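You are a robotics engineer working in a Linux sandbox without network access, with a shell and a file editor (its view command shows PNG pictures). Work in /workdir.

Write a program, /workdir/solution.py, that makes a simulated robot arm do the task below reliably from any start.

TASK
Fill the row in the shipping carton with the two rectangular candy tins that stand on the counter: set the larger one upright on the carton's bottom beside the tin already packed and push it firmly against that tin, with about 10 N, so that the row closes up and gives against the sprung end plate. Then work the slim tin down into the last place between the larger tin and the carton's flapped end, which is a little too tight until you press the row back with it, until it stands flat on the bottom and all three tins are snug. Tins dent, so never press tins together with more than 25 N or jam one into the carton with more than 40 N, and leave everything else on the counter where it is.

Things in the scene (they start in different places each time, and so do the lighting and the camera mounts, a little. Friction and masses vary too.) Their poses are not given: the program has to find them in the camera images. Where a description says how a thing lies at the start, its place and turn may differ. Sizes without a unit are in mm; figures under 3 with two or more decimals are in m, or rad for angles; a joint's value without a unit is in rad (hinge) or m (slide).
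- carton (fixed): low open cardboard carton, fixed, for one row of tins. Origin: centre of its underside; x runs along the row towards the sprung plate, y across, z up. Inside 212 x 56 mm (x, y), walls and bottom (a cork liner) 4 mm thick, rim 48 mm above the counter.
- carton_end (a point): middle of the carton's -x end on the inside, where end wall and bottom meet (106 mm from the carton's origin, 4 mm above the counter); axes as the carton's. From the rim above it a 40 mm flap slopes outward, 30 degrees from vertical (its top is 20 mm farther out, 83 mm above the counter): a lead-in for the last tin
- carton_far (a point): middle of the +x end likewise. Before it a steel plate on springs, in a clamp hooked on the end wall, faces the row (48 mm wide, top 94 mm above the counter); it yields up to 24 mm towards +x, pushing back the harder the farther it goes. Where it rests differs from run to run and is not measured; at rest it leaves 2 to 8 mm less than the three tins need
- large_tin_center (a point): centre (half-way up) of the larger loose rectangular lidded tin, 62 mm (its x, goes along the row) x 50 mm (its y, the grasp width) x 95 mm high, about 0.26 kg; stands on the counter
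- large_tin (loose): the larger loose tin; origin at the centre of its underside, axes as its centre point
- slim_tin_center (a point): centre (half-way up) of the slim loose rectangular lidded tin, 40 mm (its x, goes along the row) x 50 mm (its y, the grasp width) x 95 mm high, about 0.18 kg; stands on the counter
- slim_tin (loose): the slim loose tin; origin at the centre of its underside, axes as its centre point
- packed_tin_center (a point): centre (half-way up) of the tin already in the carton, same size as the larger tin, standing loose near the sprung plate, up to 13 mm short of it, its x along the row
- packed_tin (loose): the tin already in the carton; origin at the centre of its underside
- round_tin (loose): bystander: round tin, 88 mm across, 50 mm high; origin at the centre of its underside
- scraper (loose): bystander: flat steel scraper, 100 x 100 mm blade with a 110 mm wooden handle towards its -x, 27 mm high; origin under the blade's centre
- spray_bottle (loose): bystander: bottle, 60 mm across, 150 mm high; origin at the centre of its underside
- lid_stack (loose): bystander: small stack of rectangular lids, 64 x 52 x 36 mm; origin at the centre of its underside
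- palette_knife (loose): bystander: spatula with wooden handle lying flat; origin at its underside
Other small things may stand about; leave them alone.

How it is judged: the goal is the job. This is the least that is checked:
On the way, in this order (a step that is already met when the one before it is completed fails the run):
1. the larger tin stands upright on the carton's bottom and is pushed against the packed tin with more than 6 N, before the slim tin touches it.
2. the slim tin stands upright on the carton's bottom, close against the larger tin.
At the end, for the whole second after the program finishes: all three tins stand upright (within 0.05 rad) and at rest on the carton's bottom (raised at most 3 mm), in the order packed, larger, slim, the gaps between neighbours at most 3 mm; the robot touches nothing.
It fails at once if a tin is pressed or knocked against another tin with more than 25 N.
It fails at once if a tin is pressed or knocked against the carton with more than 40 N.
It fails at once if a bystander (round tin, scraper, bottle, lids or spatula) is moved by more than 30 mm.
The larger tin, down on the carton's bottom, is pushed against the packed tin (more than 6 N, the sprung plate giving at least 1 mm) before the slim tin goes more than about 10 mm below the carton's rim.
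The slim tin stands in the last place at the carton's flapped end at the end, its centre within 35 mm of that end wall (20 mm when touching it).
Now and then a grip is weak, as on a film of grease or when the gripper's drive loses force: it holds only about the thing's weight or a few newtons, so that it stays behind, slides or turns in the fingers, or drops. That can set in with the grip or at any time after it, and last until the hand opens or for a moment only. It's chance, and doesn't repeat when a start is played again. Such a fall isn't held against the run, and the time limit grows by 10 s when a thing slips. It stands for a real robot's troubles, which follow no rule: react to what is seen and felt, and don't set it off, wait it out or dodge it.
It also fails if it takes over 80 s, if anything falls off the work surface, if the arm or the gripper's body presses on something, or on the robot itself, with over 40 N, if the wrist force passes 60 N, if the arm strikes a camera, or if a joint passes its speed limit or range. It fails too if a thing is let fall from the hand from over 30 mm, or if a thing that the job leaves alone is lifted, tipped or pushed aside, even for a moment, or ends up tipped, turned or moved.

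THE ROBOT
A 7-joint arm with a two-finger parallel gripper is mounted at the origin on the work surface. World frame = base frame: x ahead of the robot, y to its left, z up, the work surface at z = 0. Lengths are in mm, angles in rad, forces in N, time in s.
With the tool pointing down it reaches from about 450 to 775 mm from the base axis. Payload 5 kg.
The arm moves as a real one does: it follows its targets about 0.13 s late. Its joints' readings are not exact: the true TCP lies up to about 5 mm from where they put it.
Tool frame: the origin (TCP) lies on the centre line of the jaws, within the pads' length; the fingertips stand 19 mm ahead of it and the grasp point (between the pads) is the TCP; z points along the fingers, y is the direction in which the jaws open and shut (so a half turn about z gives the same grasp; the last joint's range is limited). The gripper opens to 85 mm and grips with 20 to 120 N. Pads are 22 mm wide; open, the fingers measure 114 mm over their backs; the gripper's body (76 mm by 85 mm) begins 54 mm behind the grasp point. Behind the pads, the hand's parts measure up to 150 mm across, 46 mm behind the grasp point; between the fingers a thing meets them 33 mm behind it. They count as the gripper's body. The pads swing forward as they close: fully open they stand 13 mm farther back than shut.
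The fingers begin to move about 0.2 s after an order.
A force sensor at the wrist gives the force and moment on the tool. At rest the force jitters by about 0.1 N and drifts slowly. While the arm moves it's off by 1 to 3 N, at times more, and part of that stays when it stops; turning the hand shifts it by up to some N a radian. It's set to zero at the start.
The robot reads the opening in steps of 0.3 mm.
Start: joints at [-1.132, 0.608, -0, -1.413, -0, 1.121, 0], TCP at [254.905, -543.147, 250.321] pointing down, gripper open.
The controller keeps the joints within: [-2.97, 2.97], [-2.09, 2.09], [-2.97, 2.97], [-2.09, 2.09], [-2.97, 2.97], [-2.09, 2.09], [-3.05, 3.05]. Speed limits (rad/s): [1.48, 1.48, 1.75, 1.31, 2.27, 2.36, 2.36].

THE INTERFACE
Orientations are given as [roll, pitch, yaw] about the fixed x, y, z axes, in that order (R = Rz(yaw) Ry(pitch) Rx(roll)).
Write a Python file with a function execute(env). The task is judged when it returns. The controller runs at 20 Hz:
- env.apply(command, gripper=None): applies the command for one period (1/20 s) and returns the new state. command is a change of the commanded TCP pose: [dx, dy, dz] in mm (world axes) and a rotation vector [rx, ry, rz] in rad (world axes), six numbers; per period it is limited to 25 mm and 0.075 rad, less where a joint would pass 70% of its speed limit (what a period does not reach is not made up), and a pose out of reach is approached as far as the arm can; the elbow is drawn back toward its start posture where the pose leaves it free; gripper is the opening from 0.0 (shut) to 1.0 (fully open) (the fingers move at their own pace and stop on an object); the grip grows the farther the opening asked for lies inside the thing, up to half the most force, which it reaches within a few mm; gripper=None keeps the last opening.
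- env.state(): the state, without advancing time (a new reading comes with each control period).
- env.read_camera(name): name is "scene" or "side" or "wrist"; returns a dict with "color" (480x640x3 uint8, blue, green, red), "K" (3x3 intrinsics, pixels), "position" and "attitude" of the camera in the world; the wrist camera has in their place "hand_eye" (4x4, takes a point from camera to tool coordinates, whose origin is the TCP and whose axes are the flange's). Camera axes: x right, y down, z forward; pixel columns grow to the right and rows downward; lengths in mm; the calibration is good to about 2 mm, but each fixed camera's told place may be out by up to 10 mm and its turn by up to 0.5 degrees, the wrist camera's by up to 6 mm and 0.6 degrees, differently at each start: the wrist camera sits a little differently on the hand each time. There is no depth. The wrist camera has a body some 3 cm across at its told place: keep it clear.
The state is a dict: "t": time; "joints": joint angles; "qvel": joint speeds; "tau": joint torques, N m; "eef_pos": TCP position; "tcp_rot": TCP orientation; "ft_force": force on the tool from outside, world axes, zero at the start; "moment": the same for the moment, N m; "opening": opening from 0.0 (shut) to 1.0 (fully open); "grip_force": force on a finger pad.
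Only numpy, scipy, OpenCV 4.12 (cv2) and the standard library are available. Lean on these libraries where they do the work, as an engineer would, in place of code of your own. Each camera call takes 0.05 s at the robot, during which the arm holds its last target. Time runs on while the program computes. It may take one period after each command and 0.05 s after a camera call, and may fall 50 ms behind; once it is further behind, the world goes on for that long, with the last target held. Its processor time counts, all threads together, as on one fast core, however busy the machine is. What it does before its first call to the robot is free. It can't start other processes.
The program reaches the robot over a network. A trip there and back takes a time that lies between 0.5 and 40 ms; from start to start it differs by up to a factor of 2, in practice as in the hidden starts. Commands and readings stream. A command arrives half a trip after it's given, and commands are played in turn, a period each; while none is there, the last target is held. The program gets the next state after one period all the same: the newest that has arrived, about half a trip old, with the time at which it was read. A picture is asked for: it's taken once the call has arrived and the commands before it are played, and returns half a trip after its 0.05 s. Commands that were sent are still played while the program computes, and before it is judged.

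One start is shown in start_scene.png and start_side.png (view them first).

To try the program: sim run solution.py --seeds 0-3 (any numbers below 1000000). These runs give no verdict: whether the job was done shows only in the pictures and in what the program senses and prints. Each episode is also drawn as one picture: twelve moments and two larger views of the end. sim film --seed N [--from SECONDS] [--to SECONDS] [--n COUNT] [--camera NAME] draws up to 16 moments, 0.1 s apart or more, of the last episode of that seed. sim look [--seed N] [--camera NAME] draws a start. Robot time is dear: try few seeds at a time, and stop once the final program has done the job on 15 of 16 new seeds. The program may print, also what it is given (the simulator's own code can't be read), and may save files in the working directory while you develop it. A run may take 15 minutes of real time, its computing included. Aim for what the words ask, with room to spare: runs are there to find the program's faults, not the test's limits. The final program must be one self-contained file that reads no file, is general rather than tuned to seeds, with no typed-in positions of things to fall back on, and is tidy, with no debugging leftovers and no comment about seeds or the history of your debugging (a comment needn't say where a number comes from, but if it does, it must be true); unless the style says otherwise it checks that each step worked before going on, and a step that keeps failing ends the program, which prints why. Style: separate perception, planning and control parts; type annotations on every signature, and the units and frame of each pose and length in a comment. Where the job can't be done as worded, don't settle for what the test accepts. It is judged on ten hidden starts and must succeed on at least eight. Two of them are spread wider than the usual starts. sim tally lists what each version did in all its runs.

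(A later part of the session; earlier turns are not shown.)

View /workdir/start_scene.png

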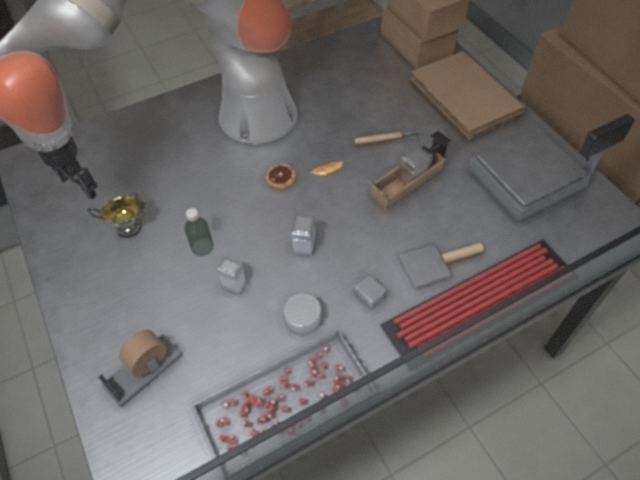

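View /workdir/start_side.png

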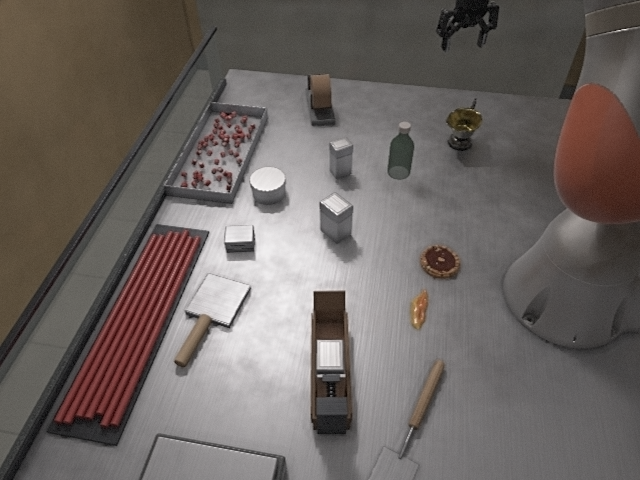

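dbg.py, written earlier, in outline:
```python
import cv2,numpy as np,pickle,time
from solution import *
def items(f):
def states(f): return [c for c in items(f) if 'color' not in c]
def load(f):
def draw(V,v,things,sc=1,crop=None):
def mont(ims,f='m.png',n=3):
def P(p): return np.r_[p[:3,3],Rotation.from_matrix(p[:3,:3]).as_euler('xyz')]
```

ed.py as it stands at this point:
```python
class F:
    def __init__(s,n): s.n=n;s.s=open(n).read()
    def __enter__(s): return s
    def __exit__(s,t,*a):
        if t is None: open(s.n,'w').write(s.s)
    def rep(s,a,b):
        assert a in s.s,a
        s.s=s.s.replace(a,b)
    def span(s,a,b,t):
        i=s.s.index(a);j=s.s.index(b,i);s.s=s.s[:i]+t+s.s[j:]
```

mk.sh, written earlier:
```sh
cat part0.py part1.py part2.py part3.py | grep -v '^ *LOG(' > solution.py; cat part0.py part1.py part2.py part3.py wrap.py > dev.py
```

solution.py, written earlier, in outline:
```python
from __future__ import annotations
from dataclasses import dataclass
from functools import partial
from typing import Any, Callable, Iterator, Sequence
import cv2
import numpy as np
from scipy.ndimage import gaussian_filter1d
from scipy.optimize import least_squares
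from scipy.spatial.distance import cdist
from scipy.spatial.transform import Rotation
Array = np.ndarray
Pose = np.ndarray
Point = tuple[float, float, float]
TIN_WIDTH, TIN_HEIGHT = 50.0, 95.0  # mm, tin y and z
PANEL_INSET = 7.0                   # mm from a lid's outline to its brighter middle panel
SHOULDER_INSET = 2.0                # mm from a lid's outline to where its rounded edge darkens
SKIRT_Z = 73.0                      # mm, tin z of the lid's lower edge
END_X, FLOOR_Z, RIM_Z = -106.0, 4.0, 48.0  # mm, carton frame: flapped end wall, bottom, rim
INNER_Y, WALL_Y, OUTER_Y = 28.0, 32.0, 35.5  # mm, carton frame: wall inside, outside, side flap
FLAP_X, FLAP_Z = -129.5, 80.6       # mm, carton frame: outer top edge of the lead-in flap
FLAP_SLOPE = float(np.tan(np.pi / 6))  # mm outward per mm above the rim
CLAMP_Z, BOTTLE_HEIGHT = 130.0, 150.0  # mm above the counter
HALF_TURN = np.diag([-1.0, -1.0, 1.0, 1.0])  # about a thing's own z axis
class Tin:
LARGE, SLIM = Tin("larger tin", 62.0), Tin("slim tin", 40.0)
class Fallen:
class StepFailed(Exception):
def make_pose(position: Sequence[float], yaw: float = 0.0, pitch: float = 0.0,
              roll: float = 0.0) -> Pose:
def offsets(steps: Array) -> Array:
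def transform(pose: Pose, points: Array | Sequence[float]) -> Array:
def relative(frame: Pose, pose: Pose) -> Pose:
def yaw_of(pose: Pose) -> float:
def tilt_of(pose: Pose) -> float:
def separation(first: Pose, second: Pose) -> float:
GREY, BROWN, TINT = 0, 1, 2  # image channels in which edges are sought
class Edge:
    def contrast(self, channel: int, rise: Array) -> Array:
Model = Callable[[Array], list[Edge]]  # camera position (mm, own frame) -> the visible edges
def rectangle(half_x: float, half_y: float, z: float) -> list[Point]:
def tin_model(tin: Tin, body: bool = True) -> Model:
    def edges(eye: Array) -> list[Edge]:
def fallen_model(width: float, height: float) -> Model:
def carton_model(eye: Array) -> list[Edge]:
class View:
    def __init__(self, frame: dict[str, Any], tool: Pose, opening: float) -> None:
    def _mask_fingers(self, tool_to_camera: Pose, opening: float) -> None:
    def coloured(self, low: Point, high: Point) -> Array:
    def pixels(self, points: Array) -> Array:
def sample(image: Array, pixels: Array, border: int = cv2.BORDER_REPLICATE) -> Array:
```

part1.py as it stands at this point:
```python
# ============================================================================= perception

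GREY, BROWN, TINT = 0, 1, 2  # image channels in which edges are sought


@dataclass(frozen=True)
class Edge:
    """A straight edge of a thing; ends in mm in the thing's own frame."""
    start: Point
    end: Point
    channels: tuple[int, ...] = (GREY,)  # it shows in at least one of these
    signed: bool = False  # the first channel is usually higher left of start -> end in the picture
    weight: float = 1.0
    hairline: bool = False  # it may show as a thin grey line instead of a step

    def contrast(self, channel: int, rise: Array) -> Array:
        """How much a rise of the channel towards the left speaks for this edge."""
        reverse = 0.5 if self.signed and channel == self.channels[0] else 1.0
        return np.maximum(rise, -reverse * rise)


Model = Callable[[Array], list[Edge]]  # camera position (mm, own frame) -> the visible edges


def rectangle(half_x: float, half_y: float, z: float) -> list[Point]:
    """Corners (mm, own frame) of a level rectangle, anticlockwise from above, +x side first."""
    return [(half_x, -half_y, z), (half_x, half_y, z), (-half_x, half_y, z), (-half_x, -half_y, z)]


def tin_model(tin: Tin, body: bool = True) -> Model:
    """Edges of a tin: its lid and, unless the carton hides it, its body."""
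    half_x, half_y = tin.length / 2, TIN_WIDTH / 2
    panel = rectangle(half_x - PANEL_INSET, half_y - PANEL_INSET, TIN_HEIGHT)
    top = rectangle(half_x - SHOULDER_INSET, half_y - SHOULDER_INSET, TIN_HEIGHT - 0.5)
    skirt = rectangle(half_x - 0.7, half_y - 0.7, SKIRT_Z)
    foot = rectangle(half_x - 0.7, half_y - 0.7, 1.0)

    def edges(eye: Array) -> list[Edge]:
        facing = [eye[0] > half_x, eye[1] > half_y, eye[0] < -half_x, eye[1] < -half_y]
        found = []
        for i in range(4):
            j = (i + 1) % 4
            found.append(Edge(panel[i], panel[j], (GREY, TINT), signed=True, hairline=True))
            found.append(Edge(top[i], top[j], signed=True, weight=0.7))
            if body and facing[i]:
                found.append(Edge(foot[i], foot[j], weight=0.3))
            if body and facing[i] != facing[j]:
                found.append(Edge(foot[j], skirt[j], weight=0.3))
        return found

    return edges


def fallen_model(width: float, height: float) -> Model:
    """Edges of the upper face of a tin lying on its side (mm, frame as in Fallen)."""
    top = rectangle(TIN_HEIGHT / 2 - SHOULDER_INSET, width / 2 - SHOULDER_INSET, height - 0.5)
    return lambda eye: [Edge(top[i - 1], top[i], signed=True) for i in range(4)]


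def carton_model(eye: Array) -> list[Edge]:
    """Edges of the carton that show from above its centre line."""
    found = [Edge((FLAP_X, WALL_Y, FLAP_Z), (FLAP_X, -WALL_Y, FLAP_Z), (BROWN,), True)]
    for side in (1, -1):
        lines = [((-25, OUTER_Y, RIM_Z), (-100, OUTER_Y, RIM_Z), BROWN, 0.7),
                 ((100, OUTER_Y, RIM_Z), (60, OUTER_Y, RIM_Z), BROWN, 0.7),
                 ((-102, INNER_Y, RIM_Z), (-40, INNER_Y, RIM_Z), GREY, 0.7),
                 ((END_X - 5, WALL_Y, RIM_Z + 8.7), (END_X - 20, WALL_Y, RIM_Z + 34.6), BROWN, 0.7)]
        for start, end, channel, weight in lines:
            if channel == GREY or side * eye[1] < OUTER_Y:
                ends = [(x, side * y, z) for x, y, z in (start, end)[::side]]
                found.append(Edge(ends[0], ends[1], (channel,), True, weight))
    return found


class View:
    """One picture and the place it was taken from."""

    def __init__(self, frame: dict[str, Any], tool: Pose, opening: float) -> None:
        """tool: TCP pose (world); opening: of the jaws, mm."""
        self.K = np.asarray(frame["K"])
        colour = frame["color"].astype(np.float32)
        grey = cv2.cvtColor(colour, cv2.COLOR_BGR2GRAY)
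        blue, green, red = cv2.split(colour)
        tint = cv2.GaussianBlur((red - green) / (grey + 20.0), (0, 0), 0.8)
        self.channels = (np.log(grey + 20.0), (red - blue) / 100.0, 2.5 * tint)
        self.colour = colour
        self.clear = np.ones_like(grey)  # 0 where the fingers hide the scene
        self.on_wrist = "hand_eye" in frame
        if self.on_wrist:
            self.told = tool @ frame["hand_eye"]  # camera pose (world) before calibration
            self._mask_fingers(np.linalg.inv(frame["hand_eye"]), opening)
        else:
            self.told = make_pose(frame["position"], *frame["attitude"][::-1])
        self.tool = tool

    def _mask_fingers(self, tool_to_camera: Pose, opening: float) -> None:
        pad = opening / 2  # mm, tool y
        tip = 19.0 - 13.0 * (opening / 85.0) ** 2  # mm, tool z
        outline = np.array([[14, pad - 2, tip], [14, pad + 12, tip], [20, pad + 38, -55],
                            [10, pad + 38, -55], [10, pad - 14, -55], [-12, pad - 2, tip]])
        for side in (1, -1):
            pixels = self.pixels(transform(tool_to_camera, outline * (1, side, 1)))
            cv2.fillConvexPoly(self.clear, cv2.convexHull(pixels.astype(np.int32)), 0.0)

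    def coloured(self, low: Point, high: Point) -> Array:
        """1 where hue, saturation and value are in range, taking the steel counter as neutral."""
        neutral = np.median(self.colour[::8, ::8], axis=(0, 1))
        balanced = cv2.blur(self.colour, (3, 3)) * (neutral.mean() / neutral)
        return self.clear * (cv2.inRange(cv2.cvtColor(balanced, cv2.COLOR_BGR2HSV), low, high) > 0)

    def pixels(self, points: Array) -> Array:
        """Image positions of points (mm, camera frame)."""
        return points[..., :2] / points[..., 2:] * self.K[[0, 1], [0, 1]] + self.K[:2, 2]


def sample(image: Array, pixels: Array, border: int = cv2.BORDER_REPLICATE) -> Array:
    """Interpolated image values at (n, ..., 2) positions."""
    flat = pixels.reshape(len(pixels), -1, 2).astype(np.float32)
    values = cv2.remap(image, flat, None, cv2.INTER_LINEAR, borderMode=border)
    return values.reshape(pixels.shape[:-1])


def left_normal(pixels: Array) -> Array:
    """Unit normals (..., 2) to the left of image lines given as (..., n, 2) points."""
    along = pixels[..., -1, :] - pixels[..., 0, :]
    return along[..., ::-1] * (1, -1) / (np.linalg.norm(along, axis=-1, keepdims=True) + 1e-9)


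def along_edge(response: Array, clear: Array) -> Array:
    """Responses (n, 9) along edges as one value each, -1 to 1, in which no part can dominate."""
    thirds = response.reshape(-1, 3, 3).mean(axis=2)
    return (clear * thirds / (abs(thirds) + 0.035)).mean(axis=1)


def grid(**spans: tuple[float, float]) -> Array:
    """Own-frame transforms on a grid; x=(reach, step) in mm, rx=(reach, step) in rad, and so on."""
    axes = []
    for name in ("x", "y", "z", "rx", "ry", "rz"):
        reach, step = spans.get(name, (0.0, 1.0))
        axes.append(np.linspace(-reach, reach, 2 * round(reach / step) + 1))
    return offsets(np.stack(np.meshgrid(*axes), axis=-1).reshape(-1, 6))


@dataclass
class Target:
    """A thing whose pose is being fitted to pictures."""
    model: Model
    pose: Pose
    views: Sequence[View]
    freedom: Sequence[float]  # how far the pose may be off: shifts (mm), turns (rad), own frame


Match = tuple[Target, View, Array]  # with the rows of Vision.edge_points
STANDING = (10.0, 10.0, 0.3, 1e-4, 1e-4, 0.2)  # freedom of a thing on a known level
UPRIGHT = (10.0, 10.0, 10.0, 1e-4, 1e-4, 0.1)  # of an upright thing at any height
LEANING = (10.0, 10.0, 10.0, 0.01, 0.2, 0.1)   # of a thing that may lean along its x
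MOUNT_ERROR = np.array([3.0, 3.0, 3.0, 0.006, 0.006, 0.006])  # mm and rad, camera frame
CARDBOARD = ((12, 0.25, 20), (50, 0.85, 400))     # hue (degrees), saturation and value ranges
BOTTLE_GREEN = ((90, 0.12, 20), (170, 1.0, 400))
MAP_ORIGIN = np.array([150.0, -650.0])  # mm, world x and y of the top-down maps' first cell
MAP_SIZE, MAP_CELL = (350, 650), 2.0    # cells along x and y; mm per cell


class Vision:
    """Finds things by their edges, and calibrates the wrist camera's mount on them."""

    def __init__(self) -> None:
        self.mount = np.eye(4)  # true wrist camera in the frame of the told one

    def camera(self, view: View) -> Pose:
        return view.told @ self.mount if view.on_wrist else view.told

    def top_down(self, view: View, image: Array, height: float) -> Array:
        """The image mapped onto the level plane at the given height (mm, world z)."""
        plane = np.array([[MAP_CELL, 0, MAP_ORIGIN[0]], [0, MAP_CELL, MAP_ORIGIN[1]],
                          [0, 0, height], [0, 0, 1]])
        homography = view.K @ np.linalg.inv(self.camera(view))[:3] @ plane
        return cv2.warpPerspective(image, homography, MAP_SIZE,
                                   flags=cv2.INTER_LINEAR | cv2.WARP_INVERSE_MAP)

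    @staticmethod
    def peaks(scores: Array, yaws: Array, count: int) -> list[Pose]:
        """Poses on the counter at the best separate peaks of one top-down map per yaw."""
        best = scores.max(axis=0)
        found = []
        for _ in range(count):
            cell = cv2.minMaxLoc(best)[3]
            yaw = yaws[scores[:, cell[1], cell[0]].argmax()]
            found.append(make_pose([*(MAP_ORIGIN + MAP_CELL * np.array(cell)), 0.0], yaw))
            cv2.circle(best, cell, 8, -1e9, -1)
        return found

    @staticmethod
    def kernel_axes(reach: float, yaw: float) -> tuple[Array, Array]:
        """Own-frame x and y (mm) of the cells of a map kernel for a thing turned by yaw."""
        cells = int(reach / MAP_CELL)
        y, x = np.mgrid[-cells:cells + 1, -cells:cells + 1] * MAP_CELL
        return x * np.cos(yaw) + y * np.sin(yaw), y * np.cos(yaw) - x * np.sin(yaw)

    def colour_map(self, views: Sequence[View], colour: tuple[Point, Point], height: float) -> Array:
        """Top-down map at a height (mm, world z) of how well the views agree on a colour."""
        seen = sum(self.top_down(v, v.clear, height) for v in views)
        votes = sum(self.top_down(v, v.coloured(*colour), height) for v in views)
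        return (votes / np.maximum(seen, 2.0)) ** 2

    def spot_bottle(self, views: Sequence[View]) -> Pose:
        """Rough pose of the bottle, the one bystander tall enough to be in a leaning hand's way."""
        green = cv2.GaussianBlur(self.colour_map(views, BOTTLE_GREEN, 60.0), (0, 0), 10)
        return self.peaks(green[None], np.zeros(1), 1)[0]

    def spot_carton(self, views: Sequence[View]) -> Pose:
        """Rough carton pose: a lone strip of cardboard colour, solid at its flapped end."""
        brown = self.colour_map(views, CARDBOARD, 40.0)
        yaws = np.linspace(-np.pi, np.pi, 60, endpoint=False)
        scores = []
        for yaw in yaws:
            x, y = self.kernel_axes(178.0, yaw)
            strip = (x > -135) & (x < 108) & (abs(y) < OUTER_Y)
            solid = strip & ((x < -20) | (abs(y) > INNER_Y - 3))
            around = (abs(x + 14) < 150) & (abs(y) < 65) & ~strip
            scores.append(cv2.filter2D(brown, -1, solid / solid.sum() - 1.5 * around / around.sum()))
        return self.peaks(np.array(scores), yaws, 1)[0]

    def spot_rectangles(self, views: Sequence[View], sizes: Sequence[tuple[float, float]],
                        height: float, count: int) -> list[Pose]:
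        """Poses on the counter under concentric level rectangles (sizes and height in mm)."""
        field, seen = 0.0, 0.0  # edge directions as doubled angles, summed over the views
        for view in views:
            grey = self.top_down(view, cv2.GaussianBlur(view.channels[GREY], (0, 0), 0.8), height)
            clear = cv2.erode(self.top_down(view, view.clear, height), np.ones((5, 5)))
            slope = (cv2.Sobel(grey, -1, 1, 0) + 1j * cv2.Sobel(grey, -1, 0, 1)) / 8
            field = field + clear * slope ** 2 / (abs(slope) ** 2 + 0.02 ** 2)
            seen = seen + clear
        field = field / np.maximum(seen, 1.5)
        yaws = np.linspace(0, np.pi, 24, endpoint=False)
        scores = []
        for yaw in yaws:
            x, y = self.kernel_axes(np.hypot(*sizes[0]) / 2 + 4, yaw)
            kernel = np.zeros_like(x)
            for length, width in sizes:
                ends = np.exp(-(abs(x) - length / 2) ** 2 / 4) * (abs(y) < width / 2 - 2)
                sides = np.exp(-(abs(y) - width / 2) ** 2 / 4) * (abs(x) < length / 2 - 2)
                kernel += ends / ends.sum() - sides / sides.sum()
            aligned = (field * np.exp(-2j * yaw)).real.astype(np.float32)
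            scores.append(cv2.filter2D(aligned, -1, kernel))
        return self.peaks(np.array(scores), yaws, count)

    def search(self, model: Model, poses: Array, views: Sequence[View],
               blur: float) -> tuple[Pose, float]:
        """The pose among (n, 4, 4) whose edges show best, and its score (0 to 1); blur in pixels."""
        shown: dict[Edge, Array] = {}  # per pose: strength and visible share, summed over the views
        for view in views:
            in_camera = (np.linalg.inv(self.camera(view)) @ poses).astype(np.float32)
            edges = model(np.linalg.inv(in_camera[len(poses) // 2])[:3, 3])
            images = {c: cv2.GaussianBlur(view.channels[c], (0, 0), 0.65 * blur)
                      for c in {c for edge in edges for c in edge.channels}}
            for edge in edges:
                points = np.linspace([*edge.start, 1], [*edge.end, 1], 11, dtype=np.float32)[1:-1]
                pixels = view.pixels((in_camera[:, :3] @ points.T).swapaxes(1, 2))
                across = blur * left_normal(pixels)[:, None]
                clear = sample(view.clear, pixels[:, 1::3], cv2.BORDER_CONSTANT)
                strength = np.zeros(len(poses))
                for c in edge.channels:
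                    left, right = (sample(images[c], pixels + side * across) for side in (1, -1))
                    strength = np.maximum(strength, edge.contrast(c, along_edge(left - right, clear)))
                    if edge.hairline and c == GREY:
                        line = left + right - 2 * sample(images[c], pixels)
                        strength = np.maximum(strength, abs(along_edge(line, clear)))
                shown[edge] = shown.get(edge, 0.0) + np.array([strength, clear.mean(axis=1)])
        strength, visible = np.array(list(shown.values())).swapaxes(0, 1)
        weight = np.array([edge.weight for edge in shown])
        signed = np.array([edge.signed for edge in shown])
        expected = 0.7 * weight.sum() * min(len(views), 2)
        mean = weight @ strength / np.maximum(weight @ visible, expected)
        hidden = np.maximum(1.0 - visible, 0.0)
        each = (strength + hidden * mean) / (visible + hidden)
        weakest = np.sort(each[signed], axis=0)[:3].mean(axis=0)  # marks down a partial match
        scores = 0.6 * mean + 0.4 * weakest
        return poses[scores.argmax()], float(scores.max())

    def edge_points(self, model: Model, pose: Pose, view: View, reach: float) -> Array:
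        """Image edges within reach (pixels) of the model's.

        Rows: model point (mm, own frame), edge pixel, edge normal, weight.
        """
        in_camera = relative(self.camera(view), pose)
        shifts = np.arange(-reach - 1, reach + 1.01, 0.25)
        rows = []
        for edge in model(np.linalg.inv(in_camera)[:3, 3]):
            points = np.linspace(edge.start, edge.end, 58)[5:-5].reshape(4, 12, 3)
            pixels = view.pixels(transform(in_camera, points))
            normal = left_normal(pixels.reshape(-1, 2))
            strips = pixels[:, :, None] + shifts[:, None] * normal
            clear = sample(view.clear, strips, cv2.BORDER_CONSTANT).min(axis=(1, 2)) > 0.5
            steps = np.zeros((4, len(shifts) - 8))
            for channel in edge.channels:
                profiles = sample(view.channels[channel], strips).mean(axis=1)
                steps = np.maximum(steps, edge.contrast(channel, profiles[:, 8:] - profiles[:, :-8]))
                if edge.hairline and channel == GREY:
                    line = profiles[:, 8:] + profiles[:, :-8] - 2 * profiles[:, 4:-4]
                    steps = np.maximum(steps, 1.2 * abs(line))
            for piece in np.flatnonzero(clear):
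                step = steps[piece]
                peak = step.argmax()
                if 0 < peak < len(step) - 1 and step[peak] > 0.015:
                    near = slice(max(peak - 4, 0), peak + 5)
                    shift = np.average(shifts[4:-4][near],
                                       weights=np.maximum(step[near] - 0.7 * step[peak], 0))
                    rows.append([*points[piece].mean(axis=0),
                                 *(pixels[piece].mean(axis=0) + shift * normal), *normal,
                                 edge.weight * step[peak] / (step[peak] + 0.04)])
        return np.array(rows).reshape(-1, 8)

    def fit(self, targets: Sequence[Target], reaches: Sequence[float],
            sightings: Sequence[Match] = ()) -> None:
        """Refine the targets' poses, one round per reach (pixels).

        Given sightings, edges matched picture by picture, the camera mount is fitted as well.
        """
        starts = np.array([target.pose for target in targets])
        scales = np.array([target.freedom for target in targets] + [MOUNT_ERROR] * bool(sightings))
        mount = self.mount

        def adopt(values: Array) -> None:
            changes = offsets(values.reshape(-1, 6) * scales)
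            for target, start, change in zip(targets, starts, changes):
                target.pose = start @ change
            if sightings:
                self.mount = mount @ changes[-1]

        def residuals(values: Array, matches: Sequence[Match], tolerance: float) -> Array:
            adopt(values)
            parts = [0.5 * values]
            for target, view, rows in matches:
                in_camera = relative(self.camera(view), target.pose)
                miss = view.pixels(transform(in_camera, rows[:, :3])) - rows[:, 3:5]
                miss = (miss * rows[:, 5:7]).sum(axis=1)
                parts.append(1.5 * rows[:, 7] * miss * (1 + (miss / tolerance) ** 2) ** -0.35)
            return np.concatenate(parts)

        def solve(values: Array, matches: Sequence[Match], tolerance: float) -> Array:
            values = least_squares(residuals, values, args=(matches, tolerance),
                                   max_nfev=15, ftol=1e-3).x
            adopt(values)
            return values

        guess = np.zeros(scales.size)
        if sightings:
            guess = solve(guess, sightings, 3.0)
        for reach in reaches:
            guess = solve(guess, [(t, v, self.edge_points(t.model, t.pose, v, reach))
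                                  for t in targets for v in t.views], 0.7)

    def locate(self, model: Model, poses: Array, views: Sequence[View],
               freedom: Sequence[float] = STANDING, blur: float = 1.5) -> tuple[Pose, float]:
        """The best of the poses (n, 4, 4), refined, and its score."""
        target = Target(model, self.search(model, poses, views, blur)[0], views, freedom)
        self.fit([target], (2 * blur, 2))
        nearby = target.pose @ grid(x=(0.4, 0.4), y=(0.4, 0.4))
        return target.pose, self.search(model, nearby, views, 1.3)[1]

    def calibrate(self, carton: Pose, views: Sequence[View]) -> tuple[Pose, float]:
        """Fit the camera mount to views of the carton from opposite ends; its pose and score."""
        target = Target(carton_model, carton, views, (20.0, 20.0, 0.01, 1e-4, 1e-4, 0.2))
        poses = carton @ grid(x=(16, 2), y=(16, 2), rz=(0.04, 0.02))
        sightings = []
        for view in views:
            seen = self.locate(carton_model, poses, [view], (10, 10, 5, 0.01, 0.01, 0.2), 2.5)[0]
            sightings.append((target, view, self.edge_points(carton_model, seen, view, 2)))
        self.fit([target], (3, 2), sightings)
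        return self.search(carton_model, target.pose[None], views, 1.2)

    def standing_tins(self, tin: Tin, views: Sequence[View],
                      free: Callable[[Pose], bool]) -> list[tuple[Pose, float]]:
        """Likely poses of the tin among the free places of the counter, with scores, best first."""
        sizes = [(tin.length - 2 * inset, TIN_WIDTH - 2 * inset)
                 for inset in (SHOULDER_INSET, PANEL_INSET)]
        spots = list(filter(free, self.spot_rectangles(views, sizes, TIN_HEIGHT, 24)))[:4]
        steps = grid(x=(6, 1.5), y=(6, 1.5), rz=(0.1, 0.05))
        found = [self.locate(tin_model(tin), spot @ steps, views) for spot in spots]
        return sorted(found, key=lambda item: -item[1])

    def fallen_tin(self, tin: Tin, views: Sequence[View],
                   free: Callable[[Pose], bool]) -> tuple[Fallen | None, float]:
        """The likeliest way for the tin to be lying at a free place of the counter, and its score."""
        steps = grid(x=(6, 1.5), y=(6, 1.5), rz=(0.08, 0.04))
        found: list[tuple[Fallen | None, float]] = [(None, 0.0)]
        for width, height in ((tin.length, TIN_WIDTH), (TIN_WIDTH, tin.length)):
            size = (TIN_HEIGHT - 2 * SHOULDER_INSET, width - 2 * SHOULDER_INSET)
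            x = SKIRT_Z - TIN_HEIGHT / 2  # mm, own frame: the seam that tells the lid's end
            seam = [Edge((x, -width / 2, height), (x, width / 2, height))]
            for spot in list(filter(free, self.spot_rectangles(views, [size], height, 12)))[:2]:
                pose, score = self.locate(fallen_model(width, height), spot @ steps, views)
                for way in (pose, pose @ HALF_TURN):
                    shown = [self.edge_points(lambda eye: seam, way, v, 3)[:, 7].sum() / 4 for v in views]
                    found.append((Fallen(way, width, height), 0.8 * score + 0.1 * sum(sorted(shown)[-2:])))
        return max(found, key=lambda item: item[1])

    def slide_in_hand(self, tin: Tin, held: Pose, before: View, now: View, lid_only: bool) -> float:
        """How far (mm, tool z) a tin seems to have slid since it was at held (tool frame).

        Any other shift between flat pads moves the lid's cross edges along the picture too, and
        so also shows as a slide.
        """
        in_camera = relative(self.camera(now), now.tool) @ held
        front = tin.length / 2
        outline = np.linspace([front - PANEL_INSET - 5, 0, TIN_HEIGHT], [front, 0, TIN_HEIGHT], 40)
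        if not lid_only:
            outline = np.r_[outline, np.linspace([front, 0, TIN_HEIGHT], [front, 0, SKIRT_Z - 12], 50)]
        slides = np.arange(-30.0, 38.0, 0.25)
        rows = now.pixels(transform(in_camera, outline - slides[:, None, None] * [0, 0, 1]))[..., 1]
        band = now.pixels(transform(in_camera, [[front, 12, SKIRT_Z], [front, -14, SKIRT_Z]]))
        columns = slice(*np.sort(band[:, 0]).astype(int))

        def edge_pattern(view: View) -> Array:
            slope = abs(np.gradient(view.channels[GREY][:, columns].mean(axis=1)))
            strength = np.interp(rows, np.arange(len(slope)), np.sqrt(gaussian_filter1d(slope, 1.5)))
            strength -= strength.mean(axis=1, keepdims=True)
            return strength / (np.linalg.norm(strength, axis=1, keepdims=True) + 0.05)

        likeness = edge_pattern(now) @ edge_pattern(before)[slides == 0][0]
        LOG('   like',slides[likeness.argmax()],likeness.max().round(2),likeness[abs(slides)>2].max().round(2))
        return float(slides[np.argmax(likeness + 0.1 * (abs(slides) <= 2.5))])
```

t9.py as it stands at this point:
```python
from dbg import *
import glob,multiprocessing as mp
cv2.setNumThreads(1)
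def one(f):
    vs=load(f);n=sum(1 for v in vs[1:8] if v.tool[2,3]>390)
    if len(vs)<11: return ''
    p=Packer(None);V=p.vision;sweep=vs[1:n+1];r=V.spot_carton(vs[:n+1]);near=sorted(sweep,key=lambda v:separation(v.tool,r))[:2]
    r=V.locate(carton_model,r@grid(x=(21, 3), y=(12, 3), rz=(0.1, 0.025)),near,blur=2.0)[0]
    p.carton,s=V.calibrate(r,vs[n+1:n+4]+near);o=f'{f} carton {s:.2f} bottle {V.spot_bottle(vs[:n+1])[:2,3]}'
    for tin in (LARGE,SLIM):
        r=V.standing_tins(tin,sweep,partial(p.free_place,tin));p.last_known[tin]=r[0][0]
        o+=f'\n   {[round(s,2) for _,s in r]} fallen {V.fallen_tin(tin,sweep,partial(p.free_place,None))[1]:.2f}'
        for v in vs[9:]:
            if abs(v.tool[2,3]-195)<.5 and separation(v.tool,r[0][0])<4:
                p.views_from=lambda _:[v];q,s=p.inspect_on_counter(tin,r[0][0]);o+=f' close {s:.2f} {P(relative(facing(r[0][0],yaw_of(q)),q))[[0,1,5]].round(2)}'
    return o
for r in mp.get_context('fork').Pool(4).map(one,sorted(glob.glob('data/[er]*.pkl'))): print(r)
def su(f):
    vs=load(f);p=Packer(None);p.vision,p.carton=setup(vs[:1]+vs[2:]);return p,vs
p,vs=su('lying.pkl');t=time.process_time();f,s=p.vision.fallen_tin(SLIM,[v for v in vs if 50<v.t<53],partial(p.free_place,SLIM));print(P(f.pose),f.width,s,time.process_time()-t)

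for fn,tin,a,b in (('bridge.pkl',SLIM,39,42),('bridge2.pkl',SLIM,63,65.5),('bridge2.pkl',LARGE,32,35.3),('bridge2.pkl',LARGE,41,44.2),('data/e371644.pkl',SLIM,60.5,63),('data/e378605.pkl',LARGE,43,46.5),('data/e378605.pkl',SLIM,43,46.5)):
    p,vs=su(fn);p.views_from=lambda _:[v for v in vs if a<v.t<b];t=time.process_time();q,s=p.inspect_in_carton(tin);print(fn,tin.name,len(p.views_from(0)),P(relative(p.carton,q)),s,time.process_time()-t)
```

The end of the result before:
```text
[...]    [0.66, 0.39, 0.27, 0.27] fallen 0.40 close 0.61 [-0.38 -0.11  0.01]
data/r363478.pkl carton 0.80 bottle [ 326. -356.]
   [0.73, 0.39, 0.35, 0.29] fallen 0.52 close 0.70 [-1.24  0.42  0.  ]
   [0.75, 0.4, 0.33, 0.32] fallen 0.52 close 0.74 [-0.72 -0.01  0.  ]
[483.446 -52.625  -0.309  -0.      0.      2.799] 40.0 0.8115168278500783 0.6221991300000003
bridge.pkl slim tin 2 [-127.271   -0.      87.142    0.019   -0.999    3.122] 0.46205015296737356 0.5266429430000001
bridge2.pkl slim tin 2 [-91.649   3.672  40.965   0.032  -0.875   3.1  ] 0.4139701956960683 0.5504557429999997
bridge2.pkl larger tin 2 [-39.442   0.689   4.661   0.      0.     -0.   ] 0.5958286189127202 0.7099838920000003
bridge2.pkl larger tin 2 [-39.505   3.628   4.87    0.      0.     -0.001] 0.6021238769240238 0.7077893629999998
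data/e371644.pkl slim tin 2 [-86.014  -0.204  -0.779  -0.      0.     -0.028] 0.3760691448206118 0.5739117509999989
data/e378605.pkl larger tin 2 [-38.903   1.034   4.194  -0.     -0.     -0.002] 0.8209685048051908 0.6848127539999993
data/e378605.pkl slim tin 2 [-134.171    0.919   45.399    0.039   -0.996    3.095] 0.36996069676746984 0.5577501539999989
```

```bash
cd /workdir; cat > t10.py <<'E'
from dbg import *
ims=[]
for f,t in (('data/e376962.pkl',46.3),('data/e361989.pkl',33.0)):
    vs=load(f);V,c=setup(vs);v=min(vs,key=lambda v:abs(v.t-t));g=make_pose([*v.tool[:2,3],0],yaw_of(v.tool));m=tin_model(SLIM)
    r,s=V.search(m,g@grid(x=(18, 1.5), y=(18, 1.5), rz=(0.24, 0.06)),[v],2.);print(P(relative(g,r)),s)
    r,s=V.search(m,r@grid(x=(7, 0.7), y=(7, 0.7), rz=(0.06, 0.02)),[v],1.5);print(P(relative(g,r)),s)
    q,s=V.locate(m,r[None],[v]);print(P(relative(g,q)),s)
    print([round(V.search(m,g@make_pose([0,0,z])@grid(x=(4,.4),y=(3,.4)),[v],1.5)[1],2) for z in (-8,-6,-4,-2,0,2,4)])
    ims+=[draw(V,v,[(m,p)],6)[6*190:6*305,6*230:6*340] for p in (g,q)]
mont(ims,n=2)
E
python3 t10.py
```

View /workdir/m.png

```text
[ 0. -0.  0.  0.  0. -0.] 0.5516514343358738
[-0.7   0.7   0.    0.    0.    0.02] 0.60066542677033
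[-0.723  0.447 -0.226 -0.    -0.     0.012] 0.6056757680394433
[0.79, 0.78, 0.77, 0.73, 0.67, 0.59, 0.59]
[ 0.   1.5  0.   0.   0.  -0. ] 0.5534879057180314
[ 0.  -0.6  0.   0.   0.  -0. ] 0.6213910951500847
[-0.577 -0.512 -0.199 -0.    -0.     0.038] 0.5264212714161449
[0.69, 0.67, 0.67, 0.65, 0.62, 0.57, 0.56]
```

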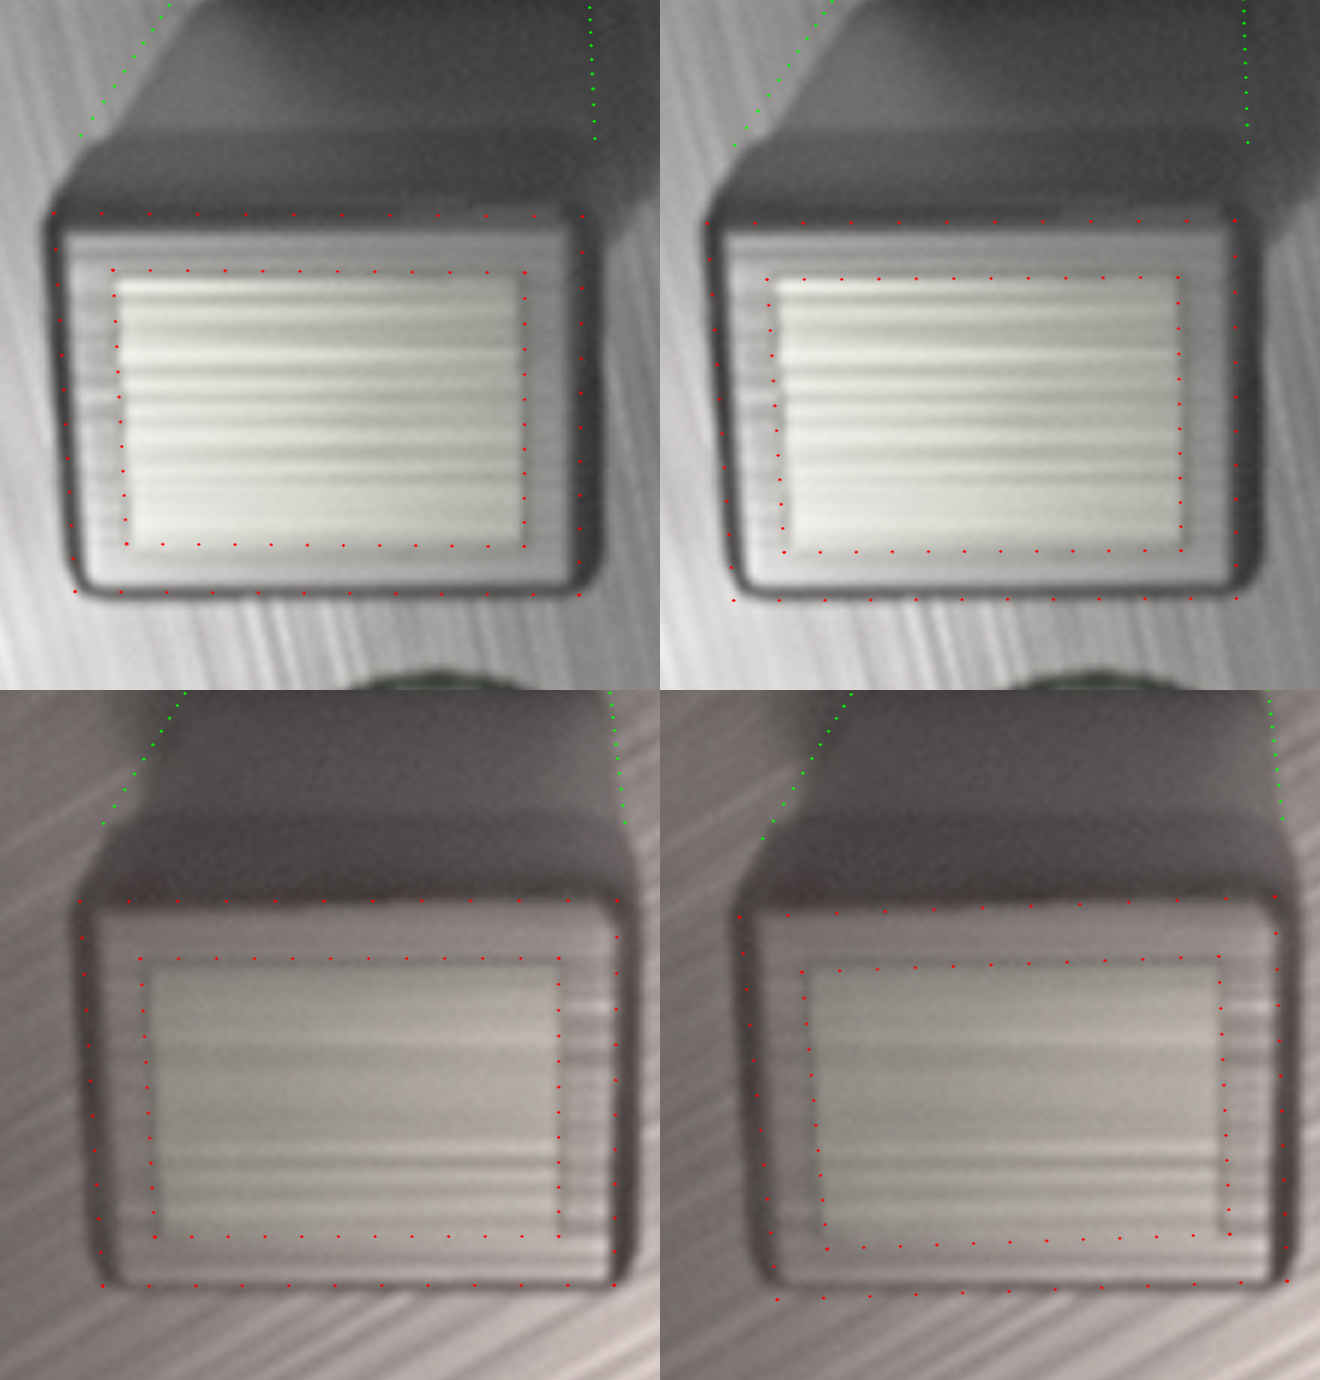

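```bash
cd /workdir; python3 - <<'E'
from ed import F
with F('part1.py') as f:
    f.rep("half_x - 0.7, half_y - 0.7","half_x - BODY_INSET, half_y - BODY_INSET")
with F('part0.py') as f:
    f.rep("SKIRT_Z =","BODY_INSET = 1.5                    # mm from a lid's outline to the rounded body's\nSKIRT_Z =")
E
sh mk.sh; cat > t11.py <<'E'
from dbg import *
import solution as S,glob,multiprocessing as mp
cv2.setNumThreads(1)
def one(f):
    vs=load(f);n=sum(1 for v in vs[1:8] if v.tool[2,3]>390)
    if len(vs)<20: return []
    V,c=setup(vs[:1]+vs[n-4:]);o=[]
    cl=[v for v in vs[n+4:] if abs(v.tool[2,3]-195)<.5 and not over_carton(c,v.tool)]
    for tin,v in ((LARGE,cl[0]),(SLIM,[v for v in cl if separation(v.tool,cl[0].tool)>30][0])):
        g=make_pose([*v.tool[:2,3],0],yaw_of(v.tool))@grid(x=(2.4,.3),y=(2.4,.3),rz=(.02,.01));r=[]
        for p in CF:
            S.PANEL_INSET,S.SHOULDER_INSET,S.BODY_INSET=p;r.append(V.search(tin_model(tin),g,[v],1.3)[1])
        o.append(r)
    return o
CF=[(7,s,1.5) for s in (2,2.3,2.6,2.9,3.2)]+[(p,2.6,1.5) for p in(6.8,7.2,7.4)]+[(7,2.6,b) for b in (.7,1.1,1.9,2.3)]
R=np.array(sum(mp.get_context('fork').Pool(4).map(one,sorted(glob.glob('data/[er]*.pkl'))),[]))
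for c,r in zip(CF,R.T): print(c,r[::2].mean().round(3),r[1::2].mean().round(3),r.min().round(2))
E
OMP_NUM_THREADS=1 python3 t11.py
```

```text
(7, 2, 1.5) 0.7 0.643 0.31
(7, 2.3, 1.5) 0.732 0.677 0.34
(7, 2.6, 1.5) 0.751 0.688 0.34
(7, 2.9, 1.5) 0.757 0.688 0.34
(7, 3.2, 1.5) 0.74 0.683 0.34
(6.8, 2.6, 1.5) 0.737 0.668 0.34
(7.2, 2.6, 1.5) 0.754 0.699 0.34
(7.4, 2.6, 1.5) 0.75 0.702 0.34
(7, 2.6, 0.7) 0.745 0.682 0.35
(7, 2.6, 1.1) 0.748 0.685 0.34
(7, 2.6, 1.9) 0.754 0.689 0.34
(7, 2.6, 2.3) 0.752 0.687 0.34
```

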